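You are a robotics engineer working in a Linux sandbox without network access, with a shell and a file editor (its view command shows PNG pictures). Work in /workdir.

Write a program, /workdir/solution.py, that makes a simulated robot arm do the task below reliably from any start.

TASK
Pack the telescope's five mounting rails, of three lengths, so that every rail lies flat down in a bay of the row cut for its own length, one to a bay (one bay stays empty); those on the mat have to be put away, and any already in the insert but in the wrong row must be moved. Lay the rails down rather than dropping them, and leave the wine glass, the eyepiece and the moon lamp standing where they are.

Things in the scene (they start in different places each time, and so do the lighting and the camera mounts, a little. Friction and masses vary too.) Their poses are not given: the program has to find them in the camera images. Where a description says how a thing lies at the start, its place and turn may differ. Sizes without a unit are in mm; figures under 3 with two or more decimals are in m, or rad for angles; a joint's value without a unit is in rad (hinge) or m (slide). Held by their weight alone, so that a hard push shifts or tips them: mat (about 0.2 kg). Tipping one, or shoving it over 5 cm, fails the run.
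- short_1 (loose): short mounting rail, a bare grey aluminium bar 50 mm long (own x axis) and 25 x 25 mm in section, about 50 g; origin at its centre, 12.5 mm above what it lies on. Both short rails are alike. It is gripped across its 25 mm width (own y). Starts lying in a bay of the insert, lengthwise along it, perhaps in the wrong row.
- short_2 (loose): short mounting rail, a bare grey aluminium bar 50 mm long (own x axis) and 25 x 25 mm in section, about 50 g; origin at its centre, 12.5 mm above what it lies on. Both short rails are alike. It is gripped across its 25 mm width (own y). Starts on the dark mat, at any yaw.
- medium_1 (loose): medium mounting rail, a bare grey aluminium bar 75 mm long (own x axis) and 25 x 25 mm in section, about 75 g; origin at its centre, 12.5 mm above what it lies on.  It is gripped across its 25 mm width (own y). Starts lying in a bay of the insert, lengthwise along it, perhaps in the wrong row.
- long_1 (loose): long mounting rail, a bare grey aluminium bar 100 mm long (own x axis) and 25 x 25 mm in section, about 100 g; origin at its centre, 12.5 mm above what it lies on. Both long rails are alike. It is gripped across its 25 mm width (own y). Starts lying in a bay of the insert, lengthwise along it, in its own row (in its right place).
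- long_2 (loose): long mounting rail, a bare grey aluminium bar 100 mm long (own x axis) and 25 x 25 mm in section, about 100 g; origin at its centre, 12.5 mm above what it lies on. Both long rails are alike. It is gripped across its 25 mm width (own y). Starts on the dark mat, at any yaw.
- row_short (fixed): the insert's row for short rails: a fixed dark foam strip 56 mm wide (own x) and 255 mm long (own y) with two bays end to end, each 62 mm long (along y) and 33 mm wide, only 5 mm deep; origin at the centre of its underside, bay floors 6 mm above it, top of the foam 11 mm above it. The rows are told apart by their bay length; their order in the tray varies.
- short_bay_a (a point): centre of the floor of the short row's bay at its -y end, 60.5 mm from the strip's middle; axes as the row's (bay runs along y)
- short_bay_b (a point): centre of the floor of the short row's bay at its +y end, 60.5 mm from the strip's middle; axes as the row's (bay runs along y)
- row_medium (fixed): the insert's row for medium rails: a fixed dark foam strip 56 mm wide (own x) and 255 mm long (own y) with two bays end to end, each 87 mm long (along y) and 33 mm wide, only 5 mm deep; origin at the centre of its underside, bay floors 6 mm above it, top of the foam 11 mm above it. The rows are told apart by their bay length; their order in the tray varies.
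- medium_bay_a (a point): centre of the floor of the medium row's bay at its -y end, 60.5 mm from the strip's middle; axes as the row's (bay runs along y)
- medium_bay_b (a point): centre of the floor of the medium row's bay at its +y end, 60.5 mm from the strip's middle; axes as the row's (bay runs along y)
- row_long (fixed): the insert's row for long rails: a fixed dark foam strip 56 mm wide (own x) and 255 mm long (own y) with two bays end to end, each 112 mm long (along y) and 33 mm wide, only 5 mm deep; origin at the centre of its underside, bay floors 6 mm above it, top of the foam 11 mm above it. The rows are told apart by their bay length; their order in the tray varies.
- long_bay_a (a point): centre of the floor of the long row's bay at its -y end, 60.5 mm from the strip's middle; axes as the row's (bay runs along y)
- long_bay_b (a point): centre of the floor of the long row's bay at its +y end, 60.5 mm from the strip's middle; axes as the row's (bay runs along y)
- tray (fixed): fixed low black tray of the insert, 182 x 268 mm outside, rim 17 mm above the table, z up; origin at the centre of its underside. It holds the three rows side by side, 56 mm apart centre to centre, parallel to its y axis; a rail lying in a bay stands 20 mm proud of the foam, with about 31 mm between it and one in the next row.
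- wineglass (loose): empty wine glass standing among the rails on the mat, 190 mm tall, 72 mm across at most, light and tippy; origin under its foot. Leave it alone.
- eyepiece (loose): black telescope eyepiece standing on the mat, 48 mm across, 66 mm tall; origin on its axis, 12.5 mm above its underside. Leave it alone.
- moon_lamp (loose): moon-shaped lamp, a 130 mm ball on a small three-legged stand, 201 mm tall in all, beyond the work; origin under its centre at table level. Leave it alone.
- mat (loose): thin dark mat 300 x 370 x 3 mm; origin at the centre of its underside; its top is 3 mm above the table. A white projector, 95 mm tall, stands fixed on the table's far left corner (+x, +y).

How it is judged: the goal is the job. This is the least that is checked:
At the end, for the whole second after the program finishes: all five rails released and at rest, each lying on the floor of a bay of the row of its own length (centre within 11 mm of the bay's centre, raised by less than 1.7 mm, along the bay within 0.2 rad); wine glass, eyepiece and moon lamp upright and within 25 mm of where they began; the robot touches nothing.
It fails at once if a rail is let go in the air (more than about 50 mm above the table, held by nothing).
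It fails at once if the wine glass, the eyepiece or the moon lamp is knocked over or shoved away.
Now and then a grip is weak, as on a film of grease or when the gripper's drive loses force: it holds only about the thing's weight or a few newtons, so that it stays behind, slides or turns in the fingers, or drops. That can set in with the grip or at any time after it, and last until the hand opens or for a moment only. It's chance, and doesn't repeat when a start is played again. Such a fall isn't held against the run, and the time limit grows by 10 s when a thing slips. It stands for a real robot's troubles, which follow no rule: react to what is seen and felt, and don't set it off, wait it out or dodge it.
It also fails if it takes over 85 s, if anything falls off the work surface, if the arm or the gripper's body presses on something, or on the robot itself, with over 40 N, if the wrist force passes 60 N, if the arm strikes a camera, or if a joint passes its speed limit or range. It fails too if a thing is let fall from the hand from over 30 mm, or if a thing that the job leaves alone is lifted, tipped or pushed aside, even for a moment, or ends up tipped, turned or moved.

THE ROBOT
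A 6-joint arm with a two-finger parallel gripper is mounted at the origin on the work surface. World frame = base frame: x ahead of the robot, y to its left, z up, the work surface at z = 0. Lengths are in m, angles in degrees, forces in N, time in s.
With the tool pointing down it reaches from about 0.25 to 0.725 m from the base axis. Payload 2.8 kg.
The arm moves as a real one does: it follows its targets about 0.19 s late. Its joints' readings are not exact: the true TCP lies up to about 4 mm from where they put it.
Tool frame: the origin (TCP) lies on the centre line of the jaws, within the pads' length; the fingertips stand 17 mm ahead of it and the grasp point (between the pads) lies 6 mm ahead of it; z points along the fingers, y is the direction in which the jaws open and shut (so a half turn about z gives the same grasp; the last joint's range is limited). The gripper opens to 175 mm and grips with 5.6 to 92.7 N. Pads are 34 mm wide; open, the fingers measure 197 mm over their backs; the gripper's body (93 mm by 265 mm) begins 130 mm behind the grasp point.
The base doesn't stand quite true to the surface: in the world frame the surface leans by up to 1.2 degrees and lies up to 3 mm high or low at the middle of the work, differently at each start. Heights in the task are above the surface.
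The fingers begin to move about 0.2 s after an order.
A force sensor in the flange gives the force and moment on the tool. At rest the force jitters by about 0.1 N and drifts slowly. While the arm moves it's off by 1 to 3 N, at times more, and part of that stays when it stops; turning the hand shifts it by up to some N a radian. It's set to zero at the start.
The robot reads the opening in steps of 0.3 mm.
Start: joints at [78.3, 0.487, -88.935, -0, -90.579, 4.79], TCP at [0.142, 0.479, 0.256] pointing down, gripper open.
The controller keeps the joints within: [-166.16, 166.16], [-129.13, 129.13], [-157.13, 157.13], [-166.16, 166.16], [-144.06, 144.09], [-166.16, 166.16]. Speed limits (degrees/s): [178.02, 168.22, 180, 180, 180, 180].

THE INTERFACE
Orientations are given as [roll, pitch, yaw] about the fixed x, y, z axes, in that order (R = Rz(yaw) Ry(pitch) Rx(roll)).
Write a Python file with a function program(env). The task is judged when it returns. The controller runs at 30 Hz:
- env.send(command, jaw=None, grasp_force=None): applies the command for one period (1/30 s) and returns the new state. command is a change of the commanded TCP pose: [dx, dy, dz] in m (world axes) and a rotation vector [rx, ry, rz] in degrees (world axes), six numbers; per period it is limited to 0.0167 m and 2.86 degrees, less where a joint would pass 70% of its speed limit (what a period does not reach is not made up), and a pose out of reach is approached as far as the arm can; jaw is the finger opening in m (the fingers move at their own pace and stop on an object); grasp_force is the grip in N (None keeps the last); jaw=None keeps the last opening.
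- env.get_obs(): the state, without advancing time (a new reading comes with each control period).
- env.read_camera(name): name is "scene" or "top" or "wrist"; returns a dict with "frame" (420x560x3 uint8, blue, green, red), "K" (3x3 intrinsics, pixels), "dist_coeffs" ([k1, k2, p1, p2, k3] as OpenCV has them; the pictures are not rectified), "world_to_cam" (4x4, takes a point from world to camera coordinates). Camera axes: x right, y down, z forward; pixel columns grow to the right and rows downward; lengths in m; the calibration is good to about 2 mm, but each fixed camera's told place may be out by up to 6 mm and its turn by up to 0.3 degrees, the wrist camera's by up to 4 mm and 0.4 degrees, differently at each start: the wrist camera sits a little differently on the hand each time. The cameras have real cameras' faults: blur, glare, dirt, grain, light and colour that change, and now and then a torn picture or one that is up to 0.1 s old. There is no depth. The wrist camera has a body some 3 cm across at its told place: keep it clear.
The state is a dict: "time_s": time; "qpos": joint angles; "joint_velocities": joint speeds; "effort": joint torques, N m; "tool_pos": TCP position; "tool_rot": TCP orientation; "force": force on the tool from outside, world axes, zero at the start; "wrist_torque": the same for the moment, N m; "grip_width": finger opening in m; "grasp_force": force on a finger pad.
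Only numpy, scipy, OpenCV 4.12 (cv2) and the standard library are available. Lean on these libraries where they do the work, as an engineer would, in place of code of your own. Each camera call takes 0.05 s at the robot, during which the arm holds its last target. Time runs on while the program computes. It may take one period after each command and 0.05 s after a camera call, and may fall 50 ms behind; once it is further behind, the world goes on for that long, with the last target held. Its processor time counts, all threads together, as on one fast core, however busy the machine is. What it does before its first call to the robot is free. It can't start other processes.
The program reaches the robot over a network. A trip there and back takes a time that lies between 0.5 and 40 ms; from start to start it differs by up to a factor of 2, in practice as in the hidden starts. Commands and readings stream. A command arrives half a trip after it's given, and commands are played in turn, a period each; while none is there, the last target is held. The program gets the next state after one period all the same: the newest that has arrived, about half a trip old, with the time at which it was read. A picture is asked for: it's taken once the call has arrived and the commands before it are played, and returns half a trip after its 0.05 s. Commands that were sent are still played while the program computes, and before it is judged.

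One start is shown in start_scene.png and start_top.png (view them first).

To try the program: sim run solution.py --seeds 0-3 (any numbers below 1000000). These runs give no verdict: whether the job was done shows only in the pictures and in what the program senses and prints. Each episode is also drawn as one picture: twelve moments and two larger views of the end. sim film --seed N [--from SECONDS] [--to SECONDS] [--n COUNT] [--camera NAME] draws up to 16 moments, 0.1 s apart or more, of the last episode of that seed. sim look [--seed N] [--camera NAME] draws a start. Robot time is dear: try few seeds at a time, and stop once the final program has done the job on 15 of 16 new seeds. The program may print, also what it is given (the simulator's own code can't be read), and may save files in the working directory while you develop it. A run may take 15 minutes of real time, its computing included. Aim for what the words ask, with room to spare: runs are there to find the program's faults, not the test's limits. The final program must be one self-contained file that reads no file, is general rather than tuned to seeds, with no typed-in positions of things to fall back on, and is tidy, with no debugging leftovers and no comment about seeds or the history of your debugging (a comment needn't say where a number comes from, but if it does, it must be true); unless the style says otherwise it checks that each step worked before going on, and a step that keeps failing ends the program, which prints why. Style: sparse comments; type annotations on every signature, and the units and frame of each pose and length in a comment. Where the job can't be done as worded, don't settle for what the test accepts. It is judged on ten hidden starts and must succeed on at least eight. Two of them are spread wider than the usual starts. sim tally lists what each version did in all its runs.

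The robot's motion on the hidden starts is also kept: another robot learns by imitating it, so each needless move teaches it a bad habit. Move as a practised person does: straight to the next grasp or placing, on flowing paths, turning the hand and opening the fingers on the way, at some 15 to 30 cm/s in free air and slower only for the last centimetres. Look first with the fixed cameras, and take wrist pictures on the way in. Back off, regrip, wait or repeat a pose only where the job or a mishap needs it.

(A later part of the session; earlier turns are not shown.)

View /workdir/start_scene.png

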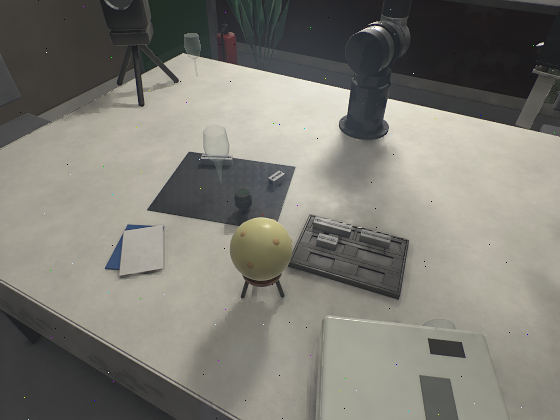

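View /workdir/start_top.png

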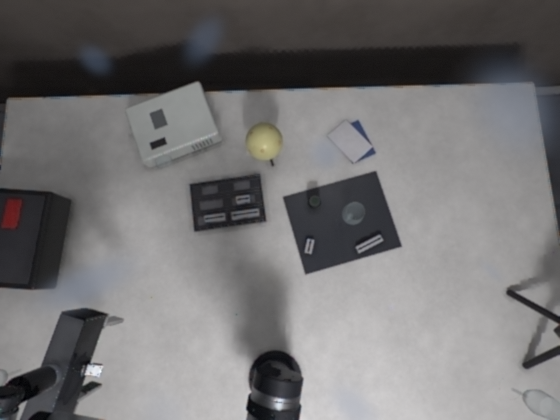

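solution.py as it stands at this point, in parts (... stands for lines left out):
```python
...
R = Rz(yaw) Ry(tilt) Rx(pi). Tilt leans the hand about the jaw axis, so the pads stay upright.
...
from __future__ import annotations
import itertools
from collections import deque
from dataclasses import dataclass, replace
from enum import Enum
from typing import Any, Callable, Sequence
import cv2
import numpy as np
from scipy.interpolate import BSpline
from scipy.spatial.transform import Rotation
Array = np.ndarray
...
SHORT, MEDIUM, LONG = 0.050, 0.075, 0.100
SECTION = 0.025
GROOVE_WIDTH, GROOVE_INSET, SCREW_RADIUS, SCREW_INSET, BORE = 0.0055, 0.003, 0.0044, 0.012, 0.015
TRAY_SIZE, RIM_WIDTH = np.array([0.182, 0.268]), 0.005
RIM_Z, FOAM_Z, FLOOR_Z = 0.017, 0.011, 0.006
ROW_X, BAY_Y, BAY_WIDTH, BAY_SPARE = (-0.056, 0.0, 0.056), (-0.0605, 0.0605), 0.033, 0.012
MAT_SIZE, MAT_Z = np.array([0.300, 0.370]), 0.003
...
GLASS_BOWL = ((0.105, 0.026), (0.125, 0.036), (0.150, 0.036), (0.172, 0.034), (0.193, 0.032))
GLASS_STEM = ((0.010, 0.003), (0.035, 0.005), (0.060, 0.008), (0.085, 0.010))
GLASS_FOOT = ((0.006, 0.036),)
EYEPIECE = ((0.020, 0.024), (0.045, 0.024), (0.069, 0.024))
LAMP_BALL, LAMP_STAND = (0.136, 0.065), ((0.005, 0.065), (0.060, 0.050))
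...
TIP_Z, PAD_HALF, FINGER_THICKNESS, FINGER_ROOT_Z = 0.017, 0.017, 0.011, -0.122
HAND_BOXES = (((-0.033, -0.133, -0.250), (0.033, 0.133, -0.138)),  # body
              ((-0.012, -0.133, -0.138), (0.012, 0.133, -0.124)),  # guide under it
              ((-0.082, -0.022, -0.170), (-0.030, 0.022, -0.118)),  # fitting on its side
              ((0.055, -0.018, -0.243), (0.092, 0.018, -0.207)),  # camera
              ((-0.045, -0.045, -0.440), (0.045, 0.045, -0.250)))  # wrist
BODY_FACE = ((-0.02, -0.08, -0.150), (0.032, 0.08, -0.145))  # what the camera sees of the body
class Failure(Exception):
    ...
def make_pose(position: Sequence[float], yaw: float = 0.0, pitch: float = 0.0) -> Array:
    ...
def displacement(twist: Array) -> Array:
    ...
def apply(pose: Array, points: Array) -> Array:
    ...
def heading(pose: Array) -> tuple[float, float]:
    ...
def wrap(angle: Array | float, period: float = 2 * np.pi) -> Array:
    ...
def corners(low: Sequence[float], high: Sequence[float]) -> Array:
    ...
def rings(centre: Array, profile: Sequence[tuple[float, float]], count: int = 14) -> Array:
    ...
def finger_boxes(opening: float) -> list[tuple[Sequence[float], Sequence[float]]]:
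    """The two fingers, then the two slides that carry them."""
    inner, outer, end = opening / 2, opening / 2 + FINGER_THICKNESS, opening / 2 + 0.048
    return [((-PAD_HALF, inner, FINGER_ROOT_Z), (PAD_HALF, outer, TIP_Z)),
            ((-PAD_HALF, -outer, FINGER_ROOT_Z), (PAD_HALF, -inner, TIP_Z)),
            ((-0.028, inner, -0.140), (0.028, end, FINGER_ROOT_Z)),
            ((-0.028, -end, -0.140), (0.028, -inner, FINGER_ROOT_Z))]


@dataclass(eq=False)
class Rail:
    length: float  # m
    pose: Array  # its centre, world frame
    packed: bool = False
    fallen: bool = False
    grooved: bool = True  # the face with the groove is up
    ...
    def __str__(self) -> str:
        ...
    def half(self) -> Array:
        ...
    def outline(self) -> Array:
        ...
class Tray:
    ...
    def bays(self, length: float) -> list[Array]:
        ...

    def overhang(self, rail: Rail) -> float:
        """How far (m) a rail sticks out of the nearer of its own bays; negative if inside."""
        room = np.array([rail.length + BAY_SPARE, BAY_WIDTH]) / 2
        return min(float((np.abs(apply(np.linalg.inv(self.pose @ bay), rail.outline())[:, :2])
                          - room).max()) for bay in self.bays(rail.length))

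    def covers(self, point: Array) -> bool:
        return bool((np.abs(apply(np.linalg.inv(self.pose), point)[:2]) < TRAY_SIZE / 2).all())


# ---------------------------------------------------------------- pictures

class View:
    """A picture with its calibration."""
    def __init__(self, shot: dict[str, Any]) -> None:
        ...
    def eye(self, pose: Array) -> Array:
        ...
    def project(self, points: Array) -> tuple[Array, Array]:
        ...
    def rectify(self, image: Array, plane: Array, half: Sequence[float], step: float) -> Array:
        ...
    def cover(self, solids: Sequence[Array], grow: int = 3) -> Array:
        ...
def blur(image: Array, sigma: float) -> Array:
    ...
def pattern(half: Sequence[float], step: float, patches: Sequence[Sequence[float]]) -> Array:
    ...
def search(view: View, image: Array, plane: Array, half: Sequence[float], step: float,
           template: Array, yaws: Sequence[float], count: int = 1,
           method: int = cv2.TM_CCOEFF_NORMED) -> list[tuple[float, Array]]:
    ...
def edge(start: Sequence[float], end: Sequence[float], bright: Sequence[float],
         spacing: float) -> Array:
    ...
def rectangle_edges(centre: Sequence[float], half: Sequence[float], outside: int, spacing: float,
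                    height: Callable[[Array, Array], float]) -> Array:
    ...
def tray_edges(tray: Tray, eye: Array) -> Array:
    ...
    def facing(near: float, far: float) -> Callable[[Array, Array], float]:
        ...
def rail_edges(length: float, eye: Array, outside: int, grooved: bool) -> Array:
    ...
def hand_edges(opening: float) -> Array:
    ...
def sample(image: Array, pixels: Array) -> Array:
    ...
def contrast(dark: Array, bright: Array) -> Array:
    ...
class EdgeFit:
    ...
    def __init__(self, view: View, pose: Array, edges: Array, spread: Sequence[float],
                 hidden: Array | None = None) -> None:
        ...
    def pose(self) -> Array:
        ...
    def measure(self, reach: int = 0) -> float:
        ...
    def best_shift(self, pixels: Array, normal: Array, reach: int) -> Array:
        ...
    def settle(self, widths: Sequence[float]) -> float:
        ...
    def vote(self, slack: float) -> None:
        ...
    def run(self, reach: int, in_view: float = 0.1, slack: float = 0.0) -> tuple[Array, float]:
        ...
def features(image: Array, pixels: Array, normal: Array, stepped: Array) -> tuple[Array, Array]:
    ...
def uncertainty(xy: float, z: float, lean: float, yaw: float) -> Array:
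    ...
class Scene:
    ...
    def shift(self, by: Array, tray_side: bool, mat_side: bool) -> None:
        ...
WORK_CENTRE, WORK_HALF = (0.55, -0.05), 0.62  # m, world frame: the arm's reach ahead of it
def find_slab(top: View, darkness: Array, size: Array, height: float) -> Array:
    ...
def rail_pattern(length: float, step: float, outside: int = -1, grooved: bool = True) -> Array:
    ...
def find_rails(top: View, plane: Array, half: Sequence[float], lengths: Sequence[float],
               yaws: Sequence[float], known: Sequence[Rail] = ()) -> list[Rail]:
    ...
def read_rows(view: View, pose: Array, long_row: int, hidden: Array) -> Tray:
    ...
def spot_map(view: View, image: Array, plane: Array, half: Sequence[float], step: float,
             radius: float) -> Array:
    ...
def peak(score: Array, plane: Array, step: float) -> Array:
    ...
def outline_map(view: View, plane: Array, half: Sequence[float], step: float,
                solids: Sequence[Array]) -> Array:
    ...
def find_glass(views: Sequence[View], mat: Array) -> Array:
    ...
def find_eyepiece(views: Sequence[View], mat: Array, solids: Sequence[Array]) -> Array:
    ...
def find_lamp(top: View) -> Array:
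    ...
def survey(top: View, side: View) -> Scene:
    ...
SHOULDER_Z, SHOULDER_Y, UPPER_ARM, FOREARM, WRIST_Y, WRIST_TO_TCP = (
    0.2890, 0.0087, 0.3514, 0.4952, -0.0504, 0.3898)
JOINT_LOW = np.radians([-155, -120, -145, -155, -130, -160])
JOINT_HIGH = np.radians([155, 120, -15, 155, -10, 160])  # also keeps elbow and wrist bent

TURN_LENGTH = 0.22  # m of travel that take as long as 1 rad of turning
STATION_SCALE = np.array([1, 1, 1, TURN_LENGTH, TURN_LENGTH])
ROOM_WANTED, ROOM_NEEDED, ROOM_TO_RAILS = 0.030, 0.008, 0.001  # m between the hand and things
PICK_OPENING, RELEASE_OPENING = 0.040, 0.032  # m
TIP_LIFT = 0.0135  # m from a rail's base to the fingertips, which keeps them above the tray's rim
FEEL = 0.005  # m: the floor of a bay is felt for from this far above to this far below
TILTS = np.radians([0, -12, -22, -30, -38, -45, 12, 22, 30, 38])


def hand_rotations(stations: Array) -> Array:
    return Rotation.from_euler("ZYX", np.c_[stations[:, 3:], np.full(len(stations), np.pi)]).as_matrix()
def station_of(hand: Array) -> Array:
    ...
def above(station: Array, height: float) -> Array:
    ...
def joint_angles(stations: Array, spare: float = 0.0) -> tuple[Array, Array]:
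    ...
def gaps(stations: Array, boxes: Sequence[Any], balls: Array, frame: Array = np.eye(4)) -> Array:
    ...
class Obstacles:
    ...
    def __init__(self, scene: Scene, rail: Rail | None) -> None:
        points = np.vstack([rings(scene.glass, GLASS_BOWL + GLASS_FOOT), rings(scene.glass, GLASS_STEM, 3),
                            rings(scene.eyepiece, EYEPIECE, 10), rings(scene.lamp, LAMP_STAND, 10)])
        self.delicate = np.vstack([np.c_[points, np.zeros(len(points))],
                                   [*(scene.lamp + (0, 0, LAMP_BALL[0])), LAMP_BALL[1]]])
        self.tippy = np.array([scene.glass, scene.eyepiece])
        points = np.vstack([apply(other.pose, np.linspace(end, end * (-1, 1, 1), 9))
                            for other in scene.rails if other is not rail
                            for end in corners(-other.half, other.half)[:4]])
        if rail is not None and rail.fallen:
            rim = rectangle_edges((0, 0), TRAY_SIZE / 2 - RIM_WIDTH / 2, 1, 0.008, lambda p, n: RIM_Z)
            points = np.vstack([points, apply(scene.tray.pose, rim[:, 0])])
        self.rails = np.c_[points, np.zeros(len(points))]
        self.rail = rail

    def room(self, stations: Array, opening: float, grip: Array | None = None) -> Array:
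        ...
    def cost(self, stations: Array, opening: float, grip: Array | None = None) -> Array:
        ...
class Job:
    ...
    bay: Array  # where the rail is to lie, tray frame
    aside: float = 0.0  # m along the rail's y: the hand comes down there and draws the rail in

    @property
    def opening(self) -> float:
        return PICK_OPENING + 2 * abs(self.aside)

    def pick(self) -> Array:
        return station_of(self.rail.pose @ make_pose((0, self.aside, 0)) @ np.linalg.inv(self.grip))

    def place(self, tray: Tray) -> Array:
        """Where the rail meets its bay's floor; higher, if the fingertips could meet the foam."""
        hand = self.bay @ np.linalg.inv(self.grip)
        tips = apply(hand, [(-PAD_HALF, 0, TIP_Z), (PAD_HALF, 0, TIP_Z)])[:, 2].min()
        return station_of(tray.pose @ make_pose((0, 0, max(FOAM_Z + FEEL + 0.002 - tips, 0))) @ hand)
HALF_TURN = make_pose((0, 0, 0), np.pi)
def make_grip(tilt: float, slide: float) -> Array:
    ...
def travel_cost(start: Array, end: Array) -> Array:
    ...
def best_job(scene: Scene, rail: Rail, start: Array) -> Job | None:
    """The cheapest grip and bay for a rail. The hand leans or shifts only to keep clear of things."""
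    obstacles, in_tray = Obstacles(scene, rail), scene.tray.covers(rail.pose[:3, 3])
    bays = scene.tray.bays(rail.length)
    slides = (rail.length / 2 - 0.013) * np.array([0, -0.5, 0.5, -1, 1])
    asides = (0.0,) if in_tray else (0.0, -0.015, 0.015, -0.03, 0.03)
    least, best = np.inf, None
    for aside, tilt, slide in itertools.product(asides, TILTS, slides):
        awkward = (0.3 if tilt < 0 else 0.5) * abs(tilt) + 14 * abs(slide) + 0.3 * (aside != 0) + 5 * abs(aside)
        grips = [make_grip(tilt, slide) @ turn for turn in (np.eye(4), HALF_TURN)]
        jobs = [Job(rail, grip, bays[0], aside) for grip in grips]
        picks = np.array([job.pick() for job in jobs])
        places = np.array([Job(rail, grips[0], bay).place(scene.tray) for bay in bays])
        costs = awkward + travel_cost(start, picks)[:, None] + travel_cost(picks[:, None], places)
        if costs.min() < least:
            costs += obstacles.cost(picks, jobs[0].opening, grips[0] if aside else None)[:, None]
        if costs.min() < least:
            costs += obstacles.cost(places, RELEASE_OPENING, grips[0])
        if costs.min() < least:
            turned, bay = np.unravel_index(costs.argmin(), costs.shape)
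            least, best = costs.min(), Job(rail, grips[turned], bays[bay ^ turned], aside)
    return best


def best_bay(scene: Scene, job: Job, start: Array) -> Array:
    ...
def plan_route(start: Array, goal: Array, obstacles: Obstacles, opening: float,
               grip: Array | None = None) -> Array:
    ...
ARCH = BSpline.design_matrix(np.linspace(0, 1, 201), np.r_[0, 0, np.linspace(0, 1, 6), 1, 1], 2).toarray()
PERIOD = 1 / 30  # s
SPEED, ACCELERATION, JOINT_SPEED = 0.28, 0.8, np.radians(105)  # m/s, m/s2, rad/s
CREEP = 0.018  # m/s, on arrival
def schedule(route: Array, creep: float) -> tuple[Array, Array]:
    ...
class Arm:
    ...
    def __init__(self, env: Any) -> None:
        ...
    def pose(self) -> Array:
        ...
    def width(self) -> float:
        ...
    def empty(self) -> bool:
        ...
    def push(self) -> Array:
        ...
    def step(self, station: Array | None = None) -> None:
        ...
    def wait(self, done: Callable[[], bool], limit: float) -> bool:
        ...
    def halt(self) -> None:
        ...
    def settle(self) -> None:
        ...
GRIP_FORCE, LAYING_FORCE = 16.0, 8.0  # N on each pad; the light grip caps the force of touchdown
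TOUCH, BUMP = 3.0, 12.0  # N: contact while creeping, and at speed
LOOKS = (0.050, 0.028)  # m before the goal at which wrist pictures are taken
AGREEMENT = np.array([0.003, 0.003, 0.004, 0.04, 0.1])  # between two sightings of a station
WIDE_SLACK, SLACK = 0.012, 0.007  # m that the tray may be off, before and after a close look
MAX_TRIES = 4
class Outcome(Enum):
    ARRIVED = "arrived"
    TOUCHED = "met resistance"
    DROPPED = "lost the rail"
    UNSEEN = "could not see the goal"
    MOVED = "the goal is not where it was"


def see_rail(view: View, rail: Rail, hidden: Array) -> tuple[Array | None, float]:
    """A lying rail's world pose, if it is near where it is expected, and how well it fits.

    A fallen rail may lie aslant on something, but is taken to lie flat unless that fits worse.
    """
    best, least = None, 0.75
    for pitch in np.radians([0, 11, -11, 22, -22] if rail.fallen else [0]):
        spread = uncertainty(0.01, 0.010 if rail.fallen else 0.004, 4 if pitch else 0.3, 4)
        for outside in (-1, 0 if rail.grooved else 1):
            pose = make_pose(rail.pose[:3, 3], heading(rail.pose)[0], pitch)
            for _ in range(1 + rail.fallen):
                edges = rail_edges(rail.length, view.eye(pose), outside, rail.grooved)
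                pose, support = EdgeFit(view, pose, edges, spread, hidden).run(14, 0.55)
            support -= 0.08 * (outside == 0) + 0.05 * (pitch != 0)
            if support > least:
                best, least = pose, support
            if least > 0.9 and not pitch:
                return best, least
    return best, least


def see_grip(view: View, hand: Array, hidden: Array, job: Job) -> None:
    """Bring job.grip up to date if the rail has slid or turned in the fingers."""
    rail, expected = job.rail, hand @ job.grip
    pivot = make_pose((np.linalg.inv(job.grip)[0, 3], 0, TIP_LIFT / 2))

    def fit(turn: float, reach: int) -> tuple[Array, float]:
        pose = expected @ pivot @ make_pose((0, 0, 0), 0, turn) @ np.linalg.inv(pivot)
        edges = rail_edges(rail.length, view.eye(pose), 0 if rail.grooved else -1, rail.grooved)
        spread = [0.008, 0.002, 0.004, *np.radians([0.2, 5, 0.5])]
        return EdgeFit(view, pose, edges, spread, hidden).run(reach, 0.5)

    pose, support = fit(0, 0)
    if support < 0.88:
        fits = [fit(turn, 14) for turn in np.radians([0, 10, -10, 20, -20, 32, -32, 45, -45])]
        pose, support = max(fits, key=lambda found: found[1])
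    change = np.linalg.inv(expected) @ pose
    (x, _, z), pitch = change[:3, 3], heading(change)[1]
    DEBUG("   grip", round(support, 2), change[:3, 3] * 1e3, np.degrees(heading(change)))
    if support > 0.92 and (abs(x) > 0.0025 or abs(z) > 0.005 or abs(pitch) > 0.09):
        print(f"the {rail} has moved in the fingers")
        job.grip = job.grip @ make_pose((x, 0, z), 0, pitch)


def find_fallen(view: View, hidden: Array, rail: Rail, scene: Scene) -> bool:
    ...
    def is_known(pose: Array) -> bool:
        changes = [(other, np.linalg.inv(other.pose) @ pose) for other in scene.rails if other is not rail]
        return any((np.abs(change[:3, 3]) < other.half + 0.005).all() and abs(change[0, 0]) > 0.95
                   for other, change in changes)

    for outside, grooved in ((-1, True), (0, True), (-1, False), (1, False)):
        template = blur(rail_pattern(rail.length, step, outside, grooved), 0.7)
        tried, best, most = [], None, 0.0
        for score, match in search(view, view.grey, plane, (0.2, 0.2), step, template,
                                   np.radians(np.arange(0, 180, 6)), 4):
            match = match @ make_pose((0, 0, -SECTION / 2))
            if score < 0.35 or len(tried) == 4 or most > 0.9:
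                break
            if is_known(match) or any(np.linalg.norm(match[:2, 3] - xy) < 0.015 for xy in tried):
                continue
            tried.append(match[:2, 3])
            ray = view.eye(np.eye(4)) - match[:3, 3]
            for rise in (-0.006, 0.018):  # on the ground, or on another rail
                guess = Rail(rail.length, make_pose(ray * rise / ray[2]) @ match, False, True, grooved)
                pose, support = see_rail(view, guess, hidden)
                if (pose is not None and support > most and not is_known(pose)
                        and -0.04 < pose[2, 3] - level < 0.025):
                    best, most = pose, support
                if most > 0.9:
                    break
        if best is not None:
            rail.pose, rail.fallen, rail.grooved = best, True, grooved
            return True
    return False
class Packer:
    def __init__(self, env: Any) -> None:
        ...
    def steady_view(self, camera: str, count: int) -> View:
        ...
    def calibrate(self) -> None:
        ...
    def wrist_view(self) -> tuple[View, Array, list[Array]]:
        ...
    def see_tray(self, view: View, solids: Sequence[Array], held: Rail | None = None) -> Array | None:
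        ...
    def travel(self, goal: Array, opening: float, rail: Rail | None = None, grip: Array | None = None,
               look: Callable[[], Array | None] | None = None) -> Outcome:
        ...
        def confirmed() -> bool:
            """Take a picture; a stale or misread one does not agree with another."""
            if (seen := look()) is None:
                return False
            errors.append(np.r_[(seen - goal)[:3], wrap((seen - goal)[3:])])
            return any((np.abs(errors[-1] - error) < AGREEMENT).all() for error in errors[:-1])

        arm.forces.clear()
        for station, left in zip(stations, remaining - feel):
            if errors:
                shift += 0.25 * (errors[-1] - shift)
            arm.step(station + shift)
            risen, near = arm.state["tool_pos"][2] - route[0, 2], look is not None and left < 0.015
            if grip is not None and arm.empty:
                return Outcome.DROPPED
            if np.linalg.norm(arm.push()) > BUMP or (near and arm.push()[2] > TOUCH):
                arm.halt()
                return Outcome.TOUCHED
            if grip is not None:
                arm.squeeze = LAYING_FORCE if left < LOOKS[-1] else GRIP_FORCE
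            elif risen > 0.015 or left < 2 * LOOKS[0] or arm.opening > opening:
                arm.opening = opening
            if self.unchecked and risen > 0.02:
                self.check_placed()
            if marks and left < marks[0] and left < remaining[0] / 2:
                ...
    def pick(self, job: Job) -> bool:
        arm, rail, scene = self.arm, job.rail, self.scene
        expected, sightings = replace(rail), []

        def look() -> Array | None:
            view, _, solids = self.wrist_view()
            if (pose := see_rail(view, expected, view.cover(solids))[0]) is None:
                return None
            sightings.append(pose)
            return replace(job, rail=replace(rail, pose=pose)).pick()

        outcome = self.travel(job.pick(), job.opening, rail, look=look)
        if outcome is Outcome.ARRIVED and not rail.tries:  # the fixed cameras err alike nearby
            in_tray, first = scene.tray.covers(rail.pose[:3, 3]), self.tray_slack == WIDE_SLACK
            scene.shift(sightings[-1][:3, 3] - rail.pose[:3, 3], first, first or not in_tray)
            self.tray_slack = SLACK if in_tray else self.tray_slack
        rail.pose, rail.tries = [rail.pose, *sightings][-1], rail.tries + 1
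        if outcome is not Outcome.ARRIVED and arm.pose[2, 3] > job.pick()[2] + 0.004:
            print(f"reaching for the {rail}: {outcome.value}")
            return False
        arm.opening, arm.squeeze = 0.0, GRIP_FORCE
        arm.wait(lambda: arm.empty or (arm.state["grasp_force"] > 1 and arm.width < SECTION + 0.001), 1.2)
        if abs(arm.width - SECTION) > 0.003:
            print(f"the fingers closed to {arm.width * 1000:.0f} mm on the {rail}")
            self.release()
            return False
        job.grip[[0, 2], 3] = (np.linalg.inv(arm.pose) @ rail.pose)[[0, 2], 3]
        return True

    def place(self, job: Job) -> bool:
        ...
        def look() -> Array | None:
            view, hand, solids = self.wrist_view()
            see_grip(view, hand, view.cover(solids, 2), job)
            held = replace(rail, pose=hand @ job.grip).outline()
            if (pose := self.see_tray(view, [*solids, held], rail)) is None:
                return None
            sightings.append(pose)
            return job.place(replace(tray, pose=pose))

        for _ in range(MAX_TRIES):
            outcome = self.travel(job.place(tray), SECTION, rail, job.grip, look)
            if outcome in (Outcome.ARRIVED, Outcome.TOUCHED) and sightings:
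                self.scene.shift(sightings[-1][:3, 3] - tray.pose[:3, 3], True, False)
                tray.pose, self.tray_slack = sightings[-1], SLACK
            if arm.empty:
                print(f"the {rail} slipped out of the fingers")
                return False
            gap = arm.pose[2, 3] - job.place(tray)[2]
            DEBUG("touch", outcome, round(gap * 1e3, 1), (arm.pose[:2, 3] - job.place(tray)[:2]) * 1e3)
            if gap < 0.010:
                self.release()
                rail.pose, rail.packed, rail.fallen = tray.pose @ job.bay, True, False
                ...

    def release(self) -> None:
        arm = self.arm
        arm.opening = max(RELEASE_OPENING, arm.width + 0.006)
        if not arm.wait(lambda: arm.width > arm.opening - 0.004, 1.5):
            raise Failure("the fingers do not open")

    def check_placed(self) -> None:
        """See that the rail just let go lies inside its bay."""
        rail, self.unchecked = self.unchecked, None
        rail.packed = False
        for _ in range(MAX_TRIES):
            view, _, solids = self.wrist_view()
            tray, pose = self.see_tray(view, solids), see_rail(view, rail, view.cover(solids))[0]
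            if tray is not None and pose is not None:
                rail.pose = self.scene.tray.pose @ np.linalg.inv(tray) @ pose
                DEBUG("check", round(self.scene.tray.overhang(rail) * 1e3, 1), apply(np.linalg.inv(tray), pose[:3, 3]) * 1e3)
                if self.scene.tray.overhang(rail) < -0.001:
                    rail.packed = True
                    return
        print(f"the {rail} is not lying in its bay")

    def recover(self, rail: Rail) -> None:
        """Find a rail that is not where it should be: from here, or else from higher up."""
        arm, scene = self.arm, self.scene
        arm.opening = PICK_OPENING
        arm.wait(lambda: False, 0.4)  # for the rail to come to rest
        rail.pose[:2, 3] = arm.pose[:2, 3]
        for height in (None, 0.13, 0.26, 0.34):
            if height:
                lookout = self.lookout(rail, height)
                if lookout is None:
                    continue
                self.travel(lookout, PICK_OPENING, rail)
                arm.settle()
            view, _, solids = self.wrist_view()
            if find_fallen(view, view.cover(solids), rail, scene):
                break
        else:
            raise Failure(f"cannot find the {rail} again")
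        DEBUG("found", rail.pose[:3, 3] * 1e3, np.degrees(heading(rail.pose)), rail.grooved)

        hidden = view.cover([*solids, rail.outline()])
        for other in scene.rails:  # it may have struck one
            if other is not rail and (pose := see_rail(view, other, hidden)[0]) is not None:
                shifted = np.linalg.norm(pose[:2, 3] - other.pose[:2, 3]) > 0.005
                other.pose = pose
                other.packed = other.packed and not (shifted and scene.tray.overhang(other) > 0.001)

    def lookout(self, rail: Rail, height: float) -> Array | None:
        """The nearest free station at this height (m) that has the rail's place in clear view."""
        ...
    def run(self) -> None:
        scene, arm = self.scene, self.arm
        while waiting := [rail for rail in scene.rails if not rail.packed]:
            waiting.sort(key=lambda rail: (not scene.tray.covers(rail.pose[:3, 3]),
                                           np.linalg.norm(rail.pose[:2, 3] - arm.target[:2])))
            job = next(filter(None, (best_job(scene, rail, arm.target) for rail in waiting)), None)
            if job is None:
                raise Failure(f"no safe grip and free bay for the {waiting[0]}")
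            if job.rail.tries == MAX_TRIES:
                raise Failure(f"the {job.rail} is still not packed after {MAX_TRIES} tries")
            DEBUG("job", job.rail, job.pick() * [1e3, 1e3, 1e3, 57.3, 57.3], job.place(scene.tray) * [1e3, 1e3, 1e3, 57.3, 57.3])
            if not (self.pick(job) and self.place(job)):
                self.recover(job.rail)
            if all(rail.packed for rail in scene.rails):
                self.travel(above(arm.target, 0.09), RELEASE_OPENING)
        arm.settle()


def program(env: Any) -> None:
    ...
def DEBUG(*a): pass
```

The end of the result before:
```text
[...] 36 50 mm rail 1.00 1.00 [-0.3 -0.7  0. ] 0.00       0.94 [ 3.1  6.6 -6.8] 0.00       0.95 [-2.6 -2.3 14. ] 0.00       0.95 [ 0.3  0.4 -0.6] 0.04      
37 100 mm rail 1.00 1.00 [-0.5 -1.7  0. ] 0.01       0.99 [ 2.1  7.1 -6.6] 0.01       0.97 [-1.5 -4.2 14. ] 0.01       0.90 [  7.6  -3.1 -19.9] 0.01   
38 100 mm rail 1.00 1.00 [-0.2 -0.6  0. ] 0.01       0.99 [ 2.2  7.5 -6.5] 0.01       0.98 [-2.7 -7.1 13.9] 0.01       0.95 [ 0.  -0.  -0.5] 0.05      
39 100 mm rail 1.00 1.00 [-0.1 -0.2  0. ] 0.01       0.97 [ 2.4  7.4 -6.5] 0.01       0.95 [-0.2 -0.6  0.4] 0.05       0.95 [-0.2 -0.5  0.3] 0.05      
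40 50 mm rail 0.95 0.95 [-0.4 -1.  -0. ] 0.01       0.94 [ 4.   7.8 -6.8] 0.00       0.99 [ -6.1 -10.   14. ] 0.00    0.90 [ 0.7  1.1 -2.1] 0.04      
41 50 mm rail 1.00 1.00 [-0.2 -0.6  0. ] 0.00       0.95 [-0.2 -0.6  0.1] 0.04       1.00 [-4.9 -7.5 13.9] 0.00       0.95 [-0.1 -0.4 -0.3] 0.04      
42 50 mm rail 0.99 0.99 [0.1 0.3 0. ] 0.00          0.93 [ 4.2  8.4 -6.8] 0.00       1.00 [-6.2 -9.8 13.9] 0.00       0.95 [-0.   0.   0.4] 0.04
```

```bash
cd /workdir && cat > t14.py <<'E'
import pickle,numpy as np,cv2,solution as S,sys,copy,time,io,contextlib
np.set_printoptions(precision=1,suppress=True,linewidth=160)
G,F,R=pickle.load(open('set2.pkl','rb'))
show=lambda p:np.r_[p[:3,3]*1e3,np.degrees(S.heading(p))]
def see(view,rail,hidden,PS,w,n):
    best=(-1,None)
    for pitch in np.radians([0,12,-12,24,-24]):
        spread=S.uncertainty(.01,.008,.3,4);spread[4]=PS
        pose=S.make_pose(rail.pose[:3,3],S.heading(rail.pose)[0],pitch)
        for i in range(n):
            f=S.EdgeFit(view,pose,S.rail_edges(rail.length,view.eye(pose),-1,True),spread,hidden);pose,s=f.run(14 if i==0 else 0,.55)
        if s<.7: continue
        sc=(f.strength*np.exp(-.5*(f.error/w)**2)).max(1).mean()
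        if sc>best[0]: best=sc,pose
    return best[1]
for PS,w,n in((.07,.5,2),(.15,.5,2),(.15,.3,2),(.15,.8,2),(.15,.5,3)):
  E=[];rng=np.random.default_rng(0)
  for k,g in enumerate(R):
    v=g['view'];r=copy.deepcopy(g['rail']);r.fallen=False
    true,s=S.see_rail(v,r,g['hidden'])
    if true is None or k==27: continue
    for dp in (0,7,-14,20):
        W=true@S.make_pose((0,0,0),0,np.radians(dp))@np.linalg.inv(true)
        v2=copy.copy(v);v2.to_camera=v.to_camera@np.linalg.inv(W);t2=W@true
        r.fallen=True;r.pose=S.make_pose(t2[:3,3]+rng.normal(0,.003,3),S.heading(t2)[0]+rng.normal(0,.03))
        p=see(v2,r,g['hidden'],PS,w,n)
        E.append(show(np.linalg.inv(t2)@p)[[0,2,4]] if p is not None else [99]*3)
  E=np.array(E);print(PS,w,n,np.median(E,0),np.percentile(abs(E),[50,80,90,97],axis=0).ravel(),(E[:,0]==99).sum())
E
export OMP_NUM_THREADS=1 OPENBLAS_NUM_THREADS=1; python3 t14.py
```

```text
0.07 0.5 2 [ 0.5  1.5 -1.3] [ 1.   1.9  1.6  1.5  3.3  2.8  2.   4.2  5.2  4.3  7.9 24.9] 0
0.15 0.5 2 [ 0.8  1.8 -1.4] [ 1.   1.9  1.6  1.5  3.1  2.7  2.2  4.6  4.6  3.4 10.6 21.6] 0
0.15 0.3 2 [ 0.7  1.8 -1.4] [ 1.   2.   1.6  1.5  3.1  2.7  2.2  5.   4.5  3.8 10.2 18. ] 0
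0.15 0.8 2 [ 0.8  1.7 -1.5] [ 1.   1.9  1.6  1.5  3.   2.7  2.2  4.6  4.7  3.8 10.6 21.6] 0
0.15 0.5 3 [ 0.7  1.6 -1.4] [ 1.   1.8  1.6  1.4  3.2  2.6  2.1  4.3  4.5  4.2 12.4 24.8] 0
```

```bash
cd /workdir && sed -i 's/sc=(f.strength\*np.exp(-.5\*(f.error\/w)\*\*2)).max(1).mean()/sc=(f.strength*np.exp(-.5*(f.error\/w)**2)).max(1).mean() if w else s/; s/^for PS,w,n in.*/for PS,w,n in((.1,.5,2),(.1,0,2),(.15,0,2),(.1,.5,1)):/' t14.py && export OMP_NUM_THREADS=1 OPENBLAS_NUM_THREADS=1; python3 t14.py
```

```text
0.1 0.5 2 [ 0.8  1.7 -1.5] [ 1.   1.8  1.6  1.5  3.   2.9  2.   4.7  4.4  2.5  9.2 15.5] 0
0.1 0 2 [ 0.7  1.2 -1.5] [ 0.9  1.8  1.6  1.5  2.7  3.1  2.   3.4  6.1  4.4  6.8 22.2] 0
0.15 0 2 [ 0.7  1.2 -1.5] [ 1.   1.6  1.6  1.4  2.6  3.1  2.1  3.5  5.3  4.2  9.3 22.1] 0
0.1 0.5 1 [ 0.6  1.4 -1.1] [0.9 1.6 1.4 1.5 3.  2.4 1.9 4.3 3.9 2.7 5.8 7.5] 0
```

```bash
cd /workdir && python3 - <<'E'
import solution as S,numpy as np
for t in sorted(S.TILTS):
    hand=np.linalg.inv(S.make_grip(t,0));hand[2,3]+=.0185
    P=np.vstack([S.apply(hand,S.corners(*b)) for b in list(S.HAND_BOXES)+S.finger_boxes(.04)[2:]])
    k=P[:,2].argmin();print(round(np.degrees(t)),(P[k]*1e3).round())
E
python3 - <<'E'
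import cv2,glob,numpy as np
fs=sorted(glob.glob('/workdir/looks/top_*.png'))[:30]
ims=[cv2.resize(cv2.imread(f),(320,240)) for f in fs]
cv2.imwrite('/workdir/pics/z.png',np.vstack([np.hstack(ims[i:i+6]) for i in range(0,30,6)]))
E
```

View /workdir/pics/z.png

```text
-45 [-141.   22.   69.]
-38 [-137.   22.   86.]
-30 [-130.   22.  104.]
-22 [-120.   22.  120.]
-12 [-105.   22.  138.]
0 [-82.  22. 154.]
12 [ 53. -20. 153.]
22 [ 72. -20. 144.]
30 [ 85. -20. 134.]
38 [ 97. -20. 122.]
```

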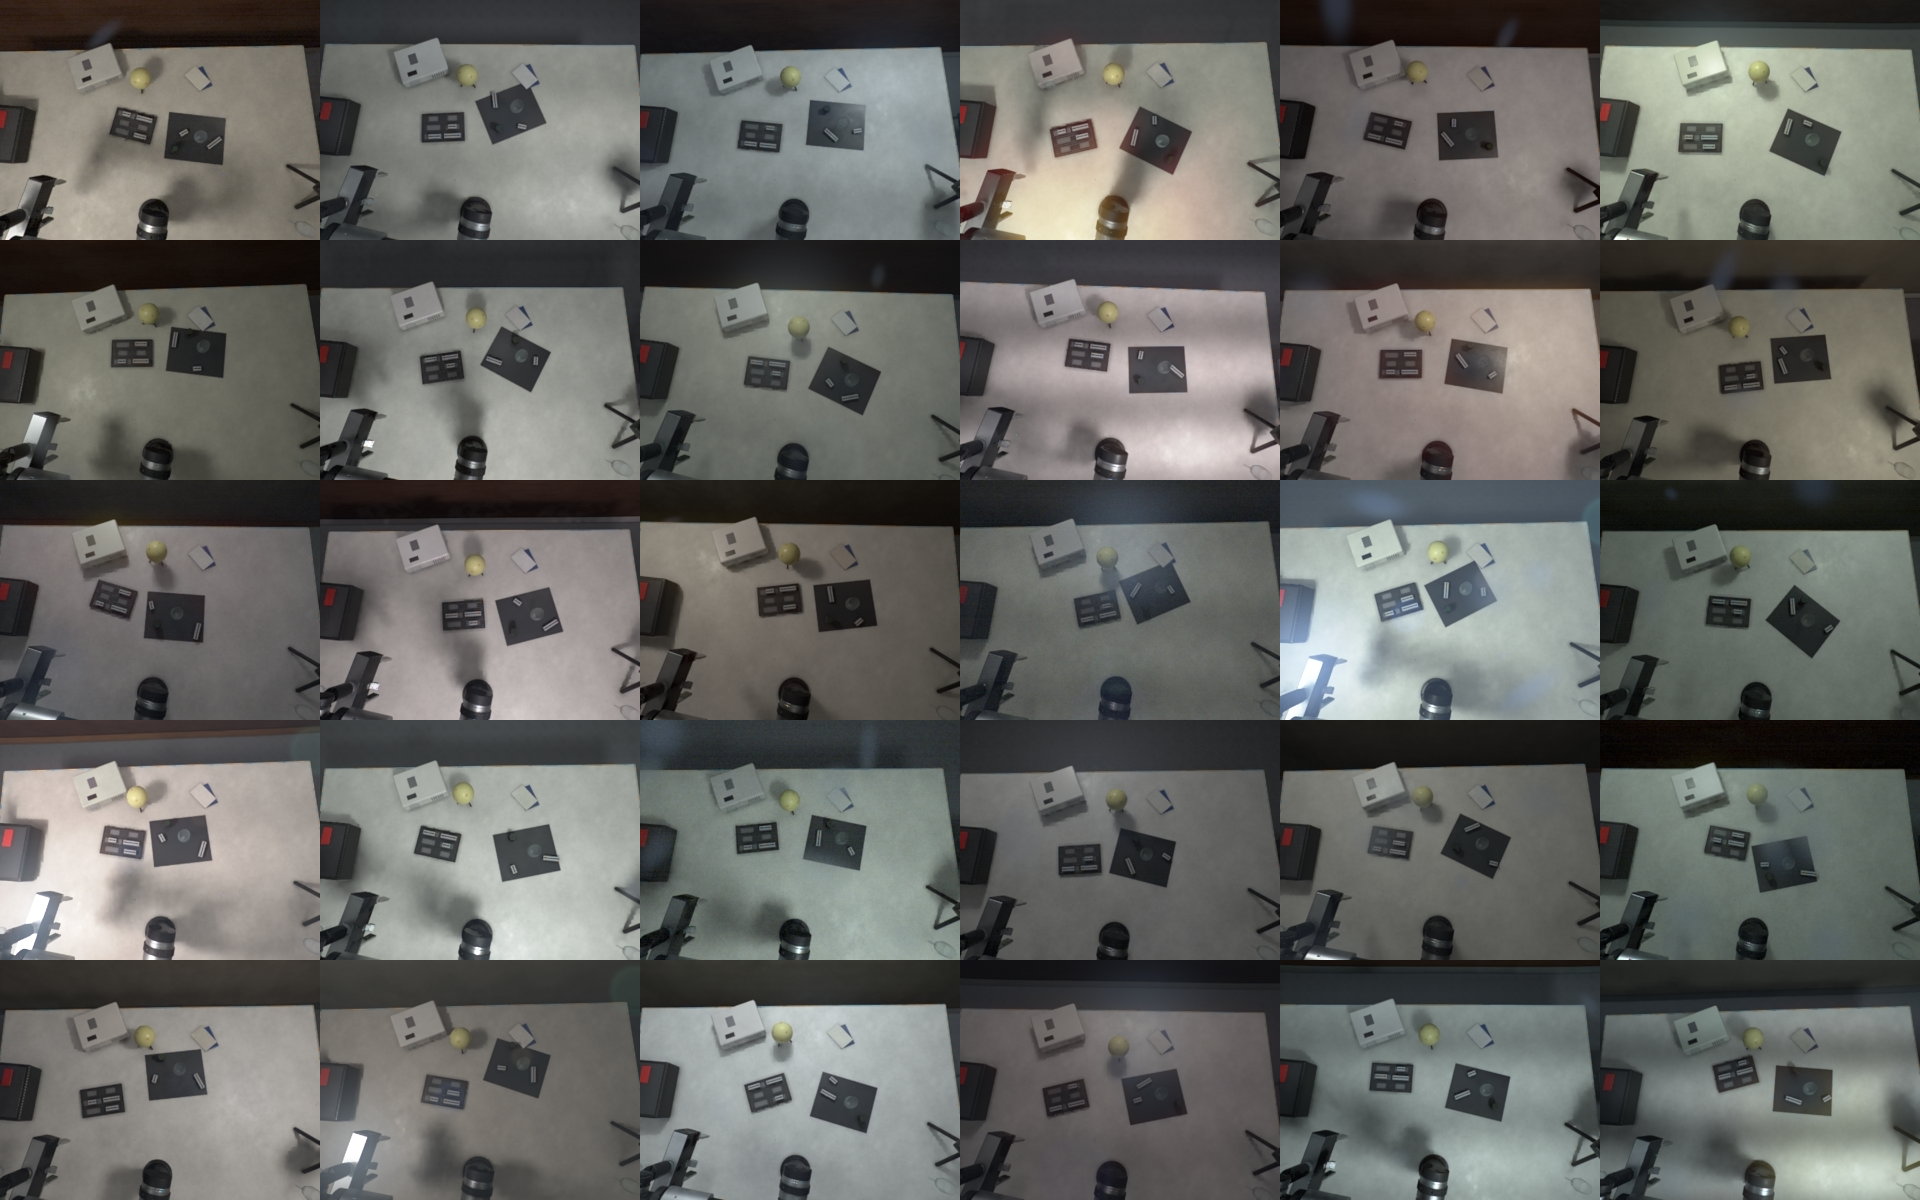

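```bash
cd /workdir && python3 - <<'E'
s=open('solution.py').read()
def rep(a,b,n=1):
    global s
    assert s.count(a)==n,(a,s.count(a))
    s=s.replace(a,b)
a=s.index('def see_rail(');b=s.index('def see_grip(')
s=s[:a]+'''def see_rail(view: View, rail: Rail, hidden: Array) -> tuple[Array | None, float]:
    """A lying rail's world pose, if it is near where it is expected, and how well it fits."""
    def fit(outside: int, pitch: float, spread: Array) -> tuple[Array, float]:
        pose = make_pose(rail.pose[:3, 3], heading(rail.pose)[0], pitch)
        edges = rail_edges(rail.length, view.eye(pose), outside, rail.grooved)
        return EdgeFit(view, pose, edges, spread, hidden).run(14, 0.55)

    flat, aslant = uncertainty(0.01, 0.004, 0.3, 4), uncertainty(0.01, 0.008, 0.3, 4)
    aslant[4] = 0.1
    for outside, enough in ((-1, 0.75), (0, 0.85) if rail.grooved else (1, 0.75)):
        if rail.propped:
            fits = [fit(outside, pitch, aslant) for pitch in np.radians([0, 12, -12, 24, -24])]
            pose, support = max(fits, key=lambda found: found[1])
            if support > enough and abs(heading(pose)[1]) > 0.08:
                return pose, support
        pose, support = fit(outside, 0, flat)
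        if support > enough:
            return pose, support
    return None, 0.0


'''+s[b:]
rep('    fallen: bool = False\n','    propped: bool = False  # it fell on or by the tray, and may lie aslant\n')
rep('''            ray = view.eye(np.eye(4)) - match[:3, 3]
            for rise in (-0.006, 0.018):  # on the ground, or on another rail
                guess = Rail(rail.length, make_pose(ray * rise / ray[2]) @ match, False, True, grooved)
                pose, support = see_rail(view, guess, hidden)
                if (pose is not None and support > most and not is_known(pose)
                        and -0.04 < pose[2, 3] - level < 0.025):
                    best, most = pose, support
                if most > 0.9:
                    break
        if best is not None:
            rail.pose, rail.fallen, rail.grooved = best, True, grooved
            return True
''','''            ray, propped = view.eye(np.eye(4)) - match[:3, 3], scene.tray.covers(match[:3, 3], 0.05)
            for rise in (0, 0.02) if propped else (-0.010,):  # on the foam, a rail, or the table
                guess = Rail(rail.length, make_pose(ray * rise / ray[2]) @ match, False, propped, grooved)
                pose, support = see_rail(view, guess, hidden)
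                if support > most and not is_known(pose) and -0.04 < pose[2, 3] - level < 0.025:
                    best, most = replace(guess, pose=pose), support
        if best is not None:
            rail.pose, rail.propped, rail.grooved = best.pose, best.propped, grooved
            return True
''')
rep('''    def covers(self, point: Array) -> bool:
        return bool((np.abs(apply(np.linalg.inv(self.pose), point)[:2]) < TRAY_SIZE / 2).all())
''','''    def covers(self, point: Array, margin: float = 0.0) -> bool:
        """Whether a world point is over the tray, or within margin m of it."""
        local = apply(np.linalg.inv(self.pose), point)
        return bool((np.abs(local[:2]) < TRAY_SIZE / 2 + margin).all())
''')
rep('''        if rail is not None and rail.fallen:
            rim = rectangle_edges((0, 0), TRAY_SIZE / 2 - RIM_WIDTH / 2, 1, 0.008, lambda p, n: RIM_Z)
            points = np.vstack([points, apply(scene.tray.pose, rim[:, 0])])
''','')
rep('''    def pick(self) -> Array:
        return station_of(self.rail.pose @ make_pose((0, self.aside, 0)) @ np.linalg.inv(self.grip))
''','''    def pick(self, tray: Tray) -> Array:
        """Where the fingers close; higher, if the fingertips could meet the tray's rim."""
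        hand = self.rail.pose @ make_pose((0, self.aside, 0)) @ np.linalg.inv(self.grip)
        if self.rail.propped:
            side = self.opening / 2 + FINGER_THICKNESS
            tips = apply(hand, corners((-PAD_HALF, -side, TIP_Z), (PAD_HALF, side, TIP_Z)))
            ground = RIM_Z if any(tray.covers(tip, 0.005) for tip in tips) else 0.005
            hand[2, 3] += max(tray.pose[2, 3] + ground + 0.0035 - tips[:, 2].min(), 0)
        return station_of(hand)
''')
rep('picks = np.array([job.pick() for job in jobs])','picks = np.array([job.pick(scene.tray) for job in jobs])')
rep('return replace(job, rail=replace(rail, pose=pose)).pick()','return replace(job, rail=replace(rail, pose=pose)).pick(scene.tray)')
rep('self.travel(job.pick(), job.opening','self.travel(job.pick(scene.tray), job.opening')
rep('> job.pick()[2] + 0.004','> job.pick(scene.tray)[2] + 0.004')
rep('job.pick() * [1e3','job.pick(scene.tray) * [1e3')
rep('rail.pose, rail.packed, rail.fallen = tray','rail.pose, rail.packed, rail.propped = tray')
rep('if gap < 0.010:','if gap < (0.016 if outcome is Outcome.TOUCHED else 0.005):  # it may have slid down')
rep('PICK_OPENING, RELEASE_OPENING = 0.040, 0.032','PICK_OPENING, RELEASE_OPENING = 0.038, 0.032')
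rep('TIP_LIFT = 0.0135','TIP_LIFT = 0.0145')
rep('''other.packed and not (shifted and scene.tray.overhang(other) > 0.001)
''','''other.packed and not (shifted and scene.tray.overhang(other) > 0.001)
        if scene.tray.overhang(rail) < 0.002:  # it may have dropped into place
            self.check_placed(rail)
''')
rep('''                self.check_placed()
''','''                self.check_placed(self.unchecked)
''')
rep('''    def check_placed(self) -> None:
        """See that the rail just let go lies inside its bay."""
        rail, self.unchecked = self.unchecked, None
        rail.packed = False
''','''    def check_placed(self, rail: Rail) -> None:
        """See that a rail that has just left the hand lies inside its bay."""
        rail.packed, self.unchecked = False, None
''')
open('solution.py','w').write(s)
E
sed -i 's/\.pick()/.pick(sc.tray)/g' t4.py; cat t4.py; export OMP_NUM_THREADS=1 OPENBLAS_NUM_THREADS=1; python3 - <<'E'
import pickle,solution as S,numpy as np
G,F,R=pickle.load(open('/workdir/set2.pkl','rb'))
f=F[0];print(S.find_fallen(f['view'],f['hidden'],f['rail'],f['scene']),f['rail'].pose[:3,3],S.heading(f['rail'].pose),f['rail'].propped)
E
```

```text
import pickle,time,numpy as np,solution as S
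from scipy.spatial.transform import Rotation as Ro
log,_=pickle.load(open('ident.pkl','rb'))
e=[]
for l in log[::10]:
    o=l[0];r=Ro.from_euler('xyz',o['tool_rot'],degrees=True);T=S.make_pose(o['tool_pos']);T[:3,:3]=r.as_matrix()
    if abs(T[2,1])<.005: e.append(np.abs(np.degrees(S.joint_angles(S.station_of(T)[None])[0][0])-o['qpos']).max())
print('ik err',max(e))
for n,sc in pickle.load(open('scenes.pkl','rb')).items():
    if n in('102','147','156'): continue
    at=np.array([.142,.479,.256,np.radians(73.5),0]);out=[];T=0;cpu=0;odd=False
    try:
      while w:=[r for r in sc.rails if not r.packed]:
        w.sort(key=lambda r:(not sc.tray.covers(r.pose[:3,3]),np.linalg.norm(r.pose[:2,3]-at[:2])))
        t=time.process_time()
        j=next(filter(None,(S.best_job(sc,r,at) for r in w)),None)
        if j is None: out.append('NOJOB '+str(w[0]));break
        ob=S.Obstacles(sc,j.rail);p,q=j.pick(sc.tray),j.place(sc.tray)
        r1=S.plan_route(at,p,ob,j.opening);s1=S.schedule(r1,0)[0];cpu=max(cpu,time.process_time()-t);t=time.process_time()
        r2=S.plan_route(p,q,ob,.025,j.grip);s2=S.schedule(r2,0.018)[0];cpu=max(cpu,time.process_time()-t)
        T+=(len(s1)+len(s2))/30
        room=min(ob.room(s1,j.opening).min(),ob.room(s2,.025,j.grip).min())
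        odd|=room<.02 or j.aside!=0
        sl=np.linalg.inv(j.grip)[0,3]
        out.append(f"{j.rail.length*1e3:.0f}:t{np.degrees(p[4]):.0f} s{sl*1e3:.0f} a{j.aside*1e3:.0f} b{-np.degrees(S.joint_angles(np.vstack([s1,s2]))[0][:,4].max()):.0f} y{np.degrees(p[3]-at[3]):.0f},{np.degrees(q[3]-p[3]):.0f} r{min(room*1e3,99):.0f} z{max(r2[:,2])*100:.0f}")
        j.rail.pose=sc.tray.pose@j.bay;j.rail.packed=True;at=q
    except S.Failure as f: out.append('FAIL '+str(f))
    if odd or cpu>.2 or out[-1][0] in 'NF': print(n,f'{T:.0f}s cpu{cpu:.2f}',' | '.join(out))
True [ 0.6019667  -0.23169156  0.01360541] (0.4754070636416956, -0.002616585320365678) False
```

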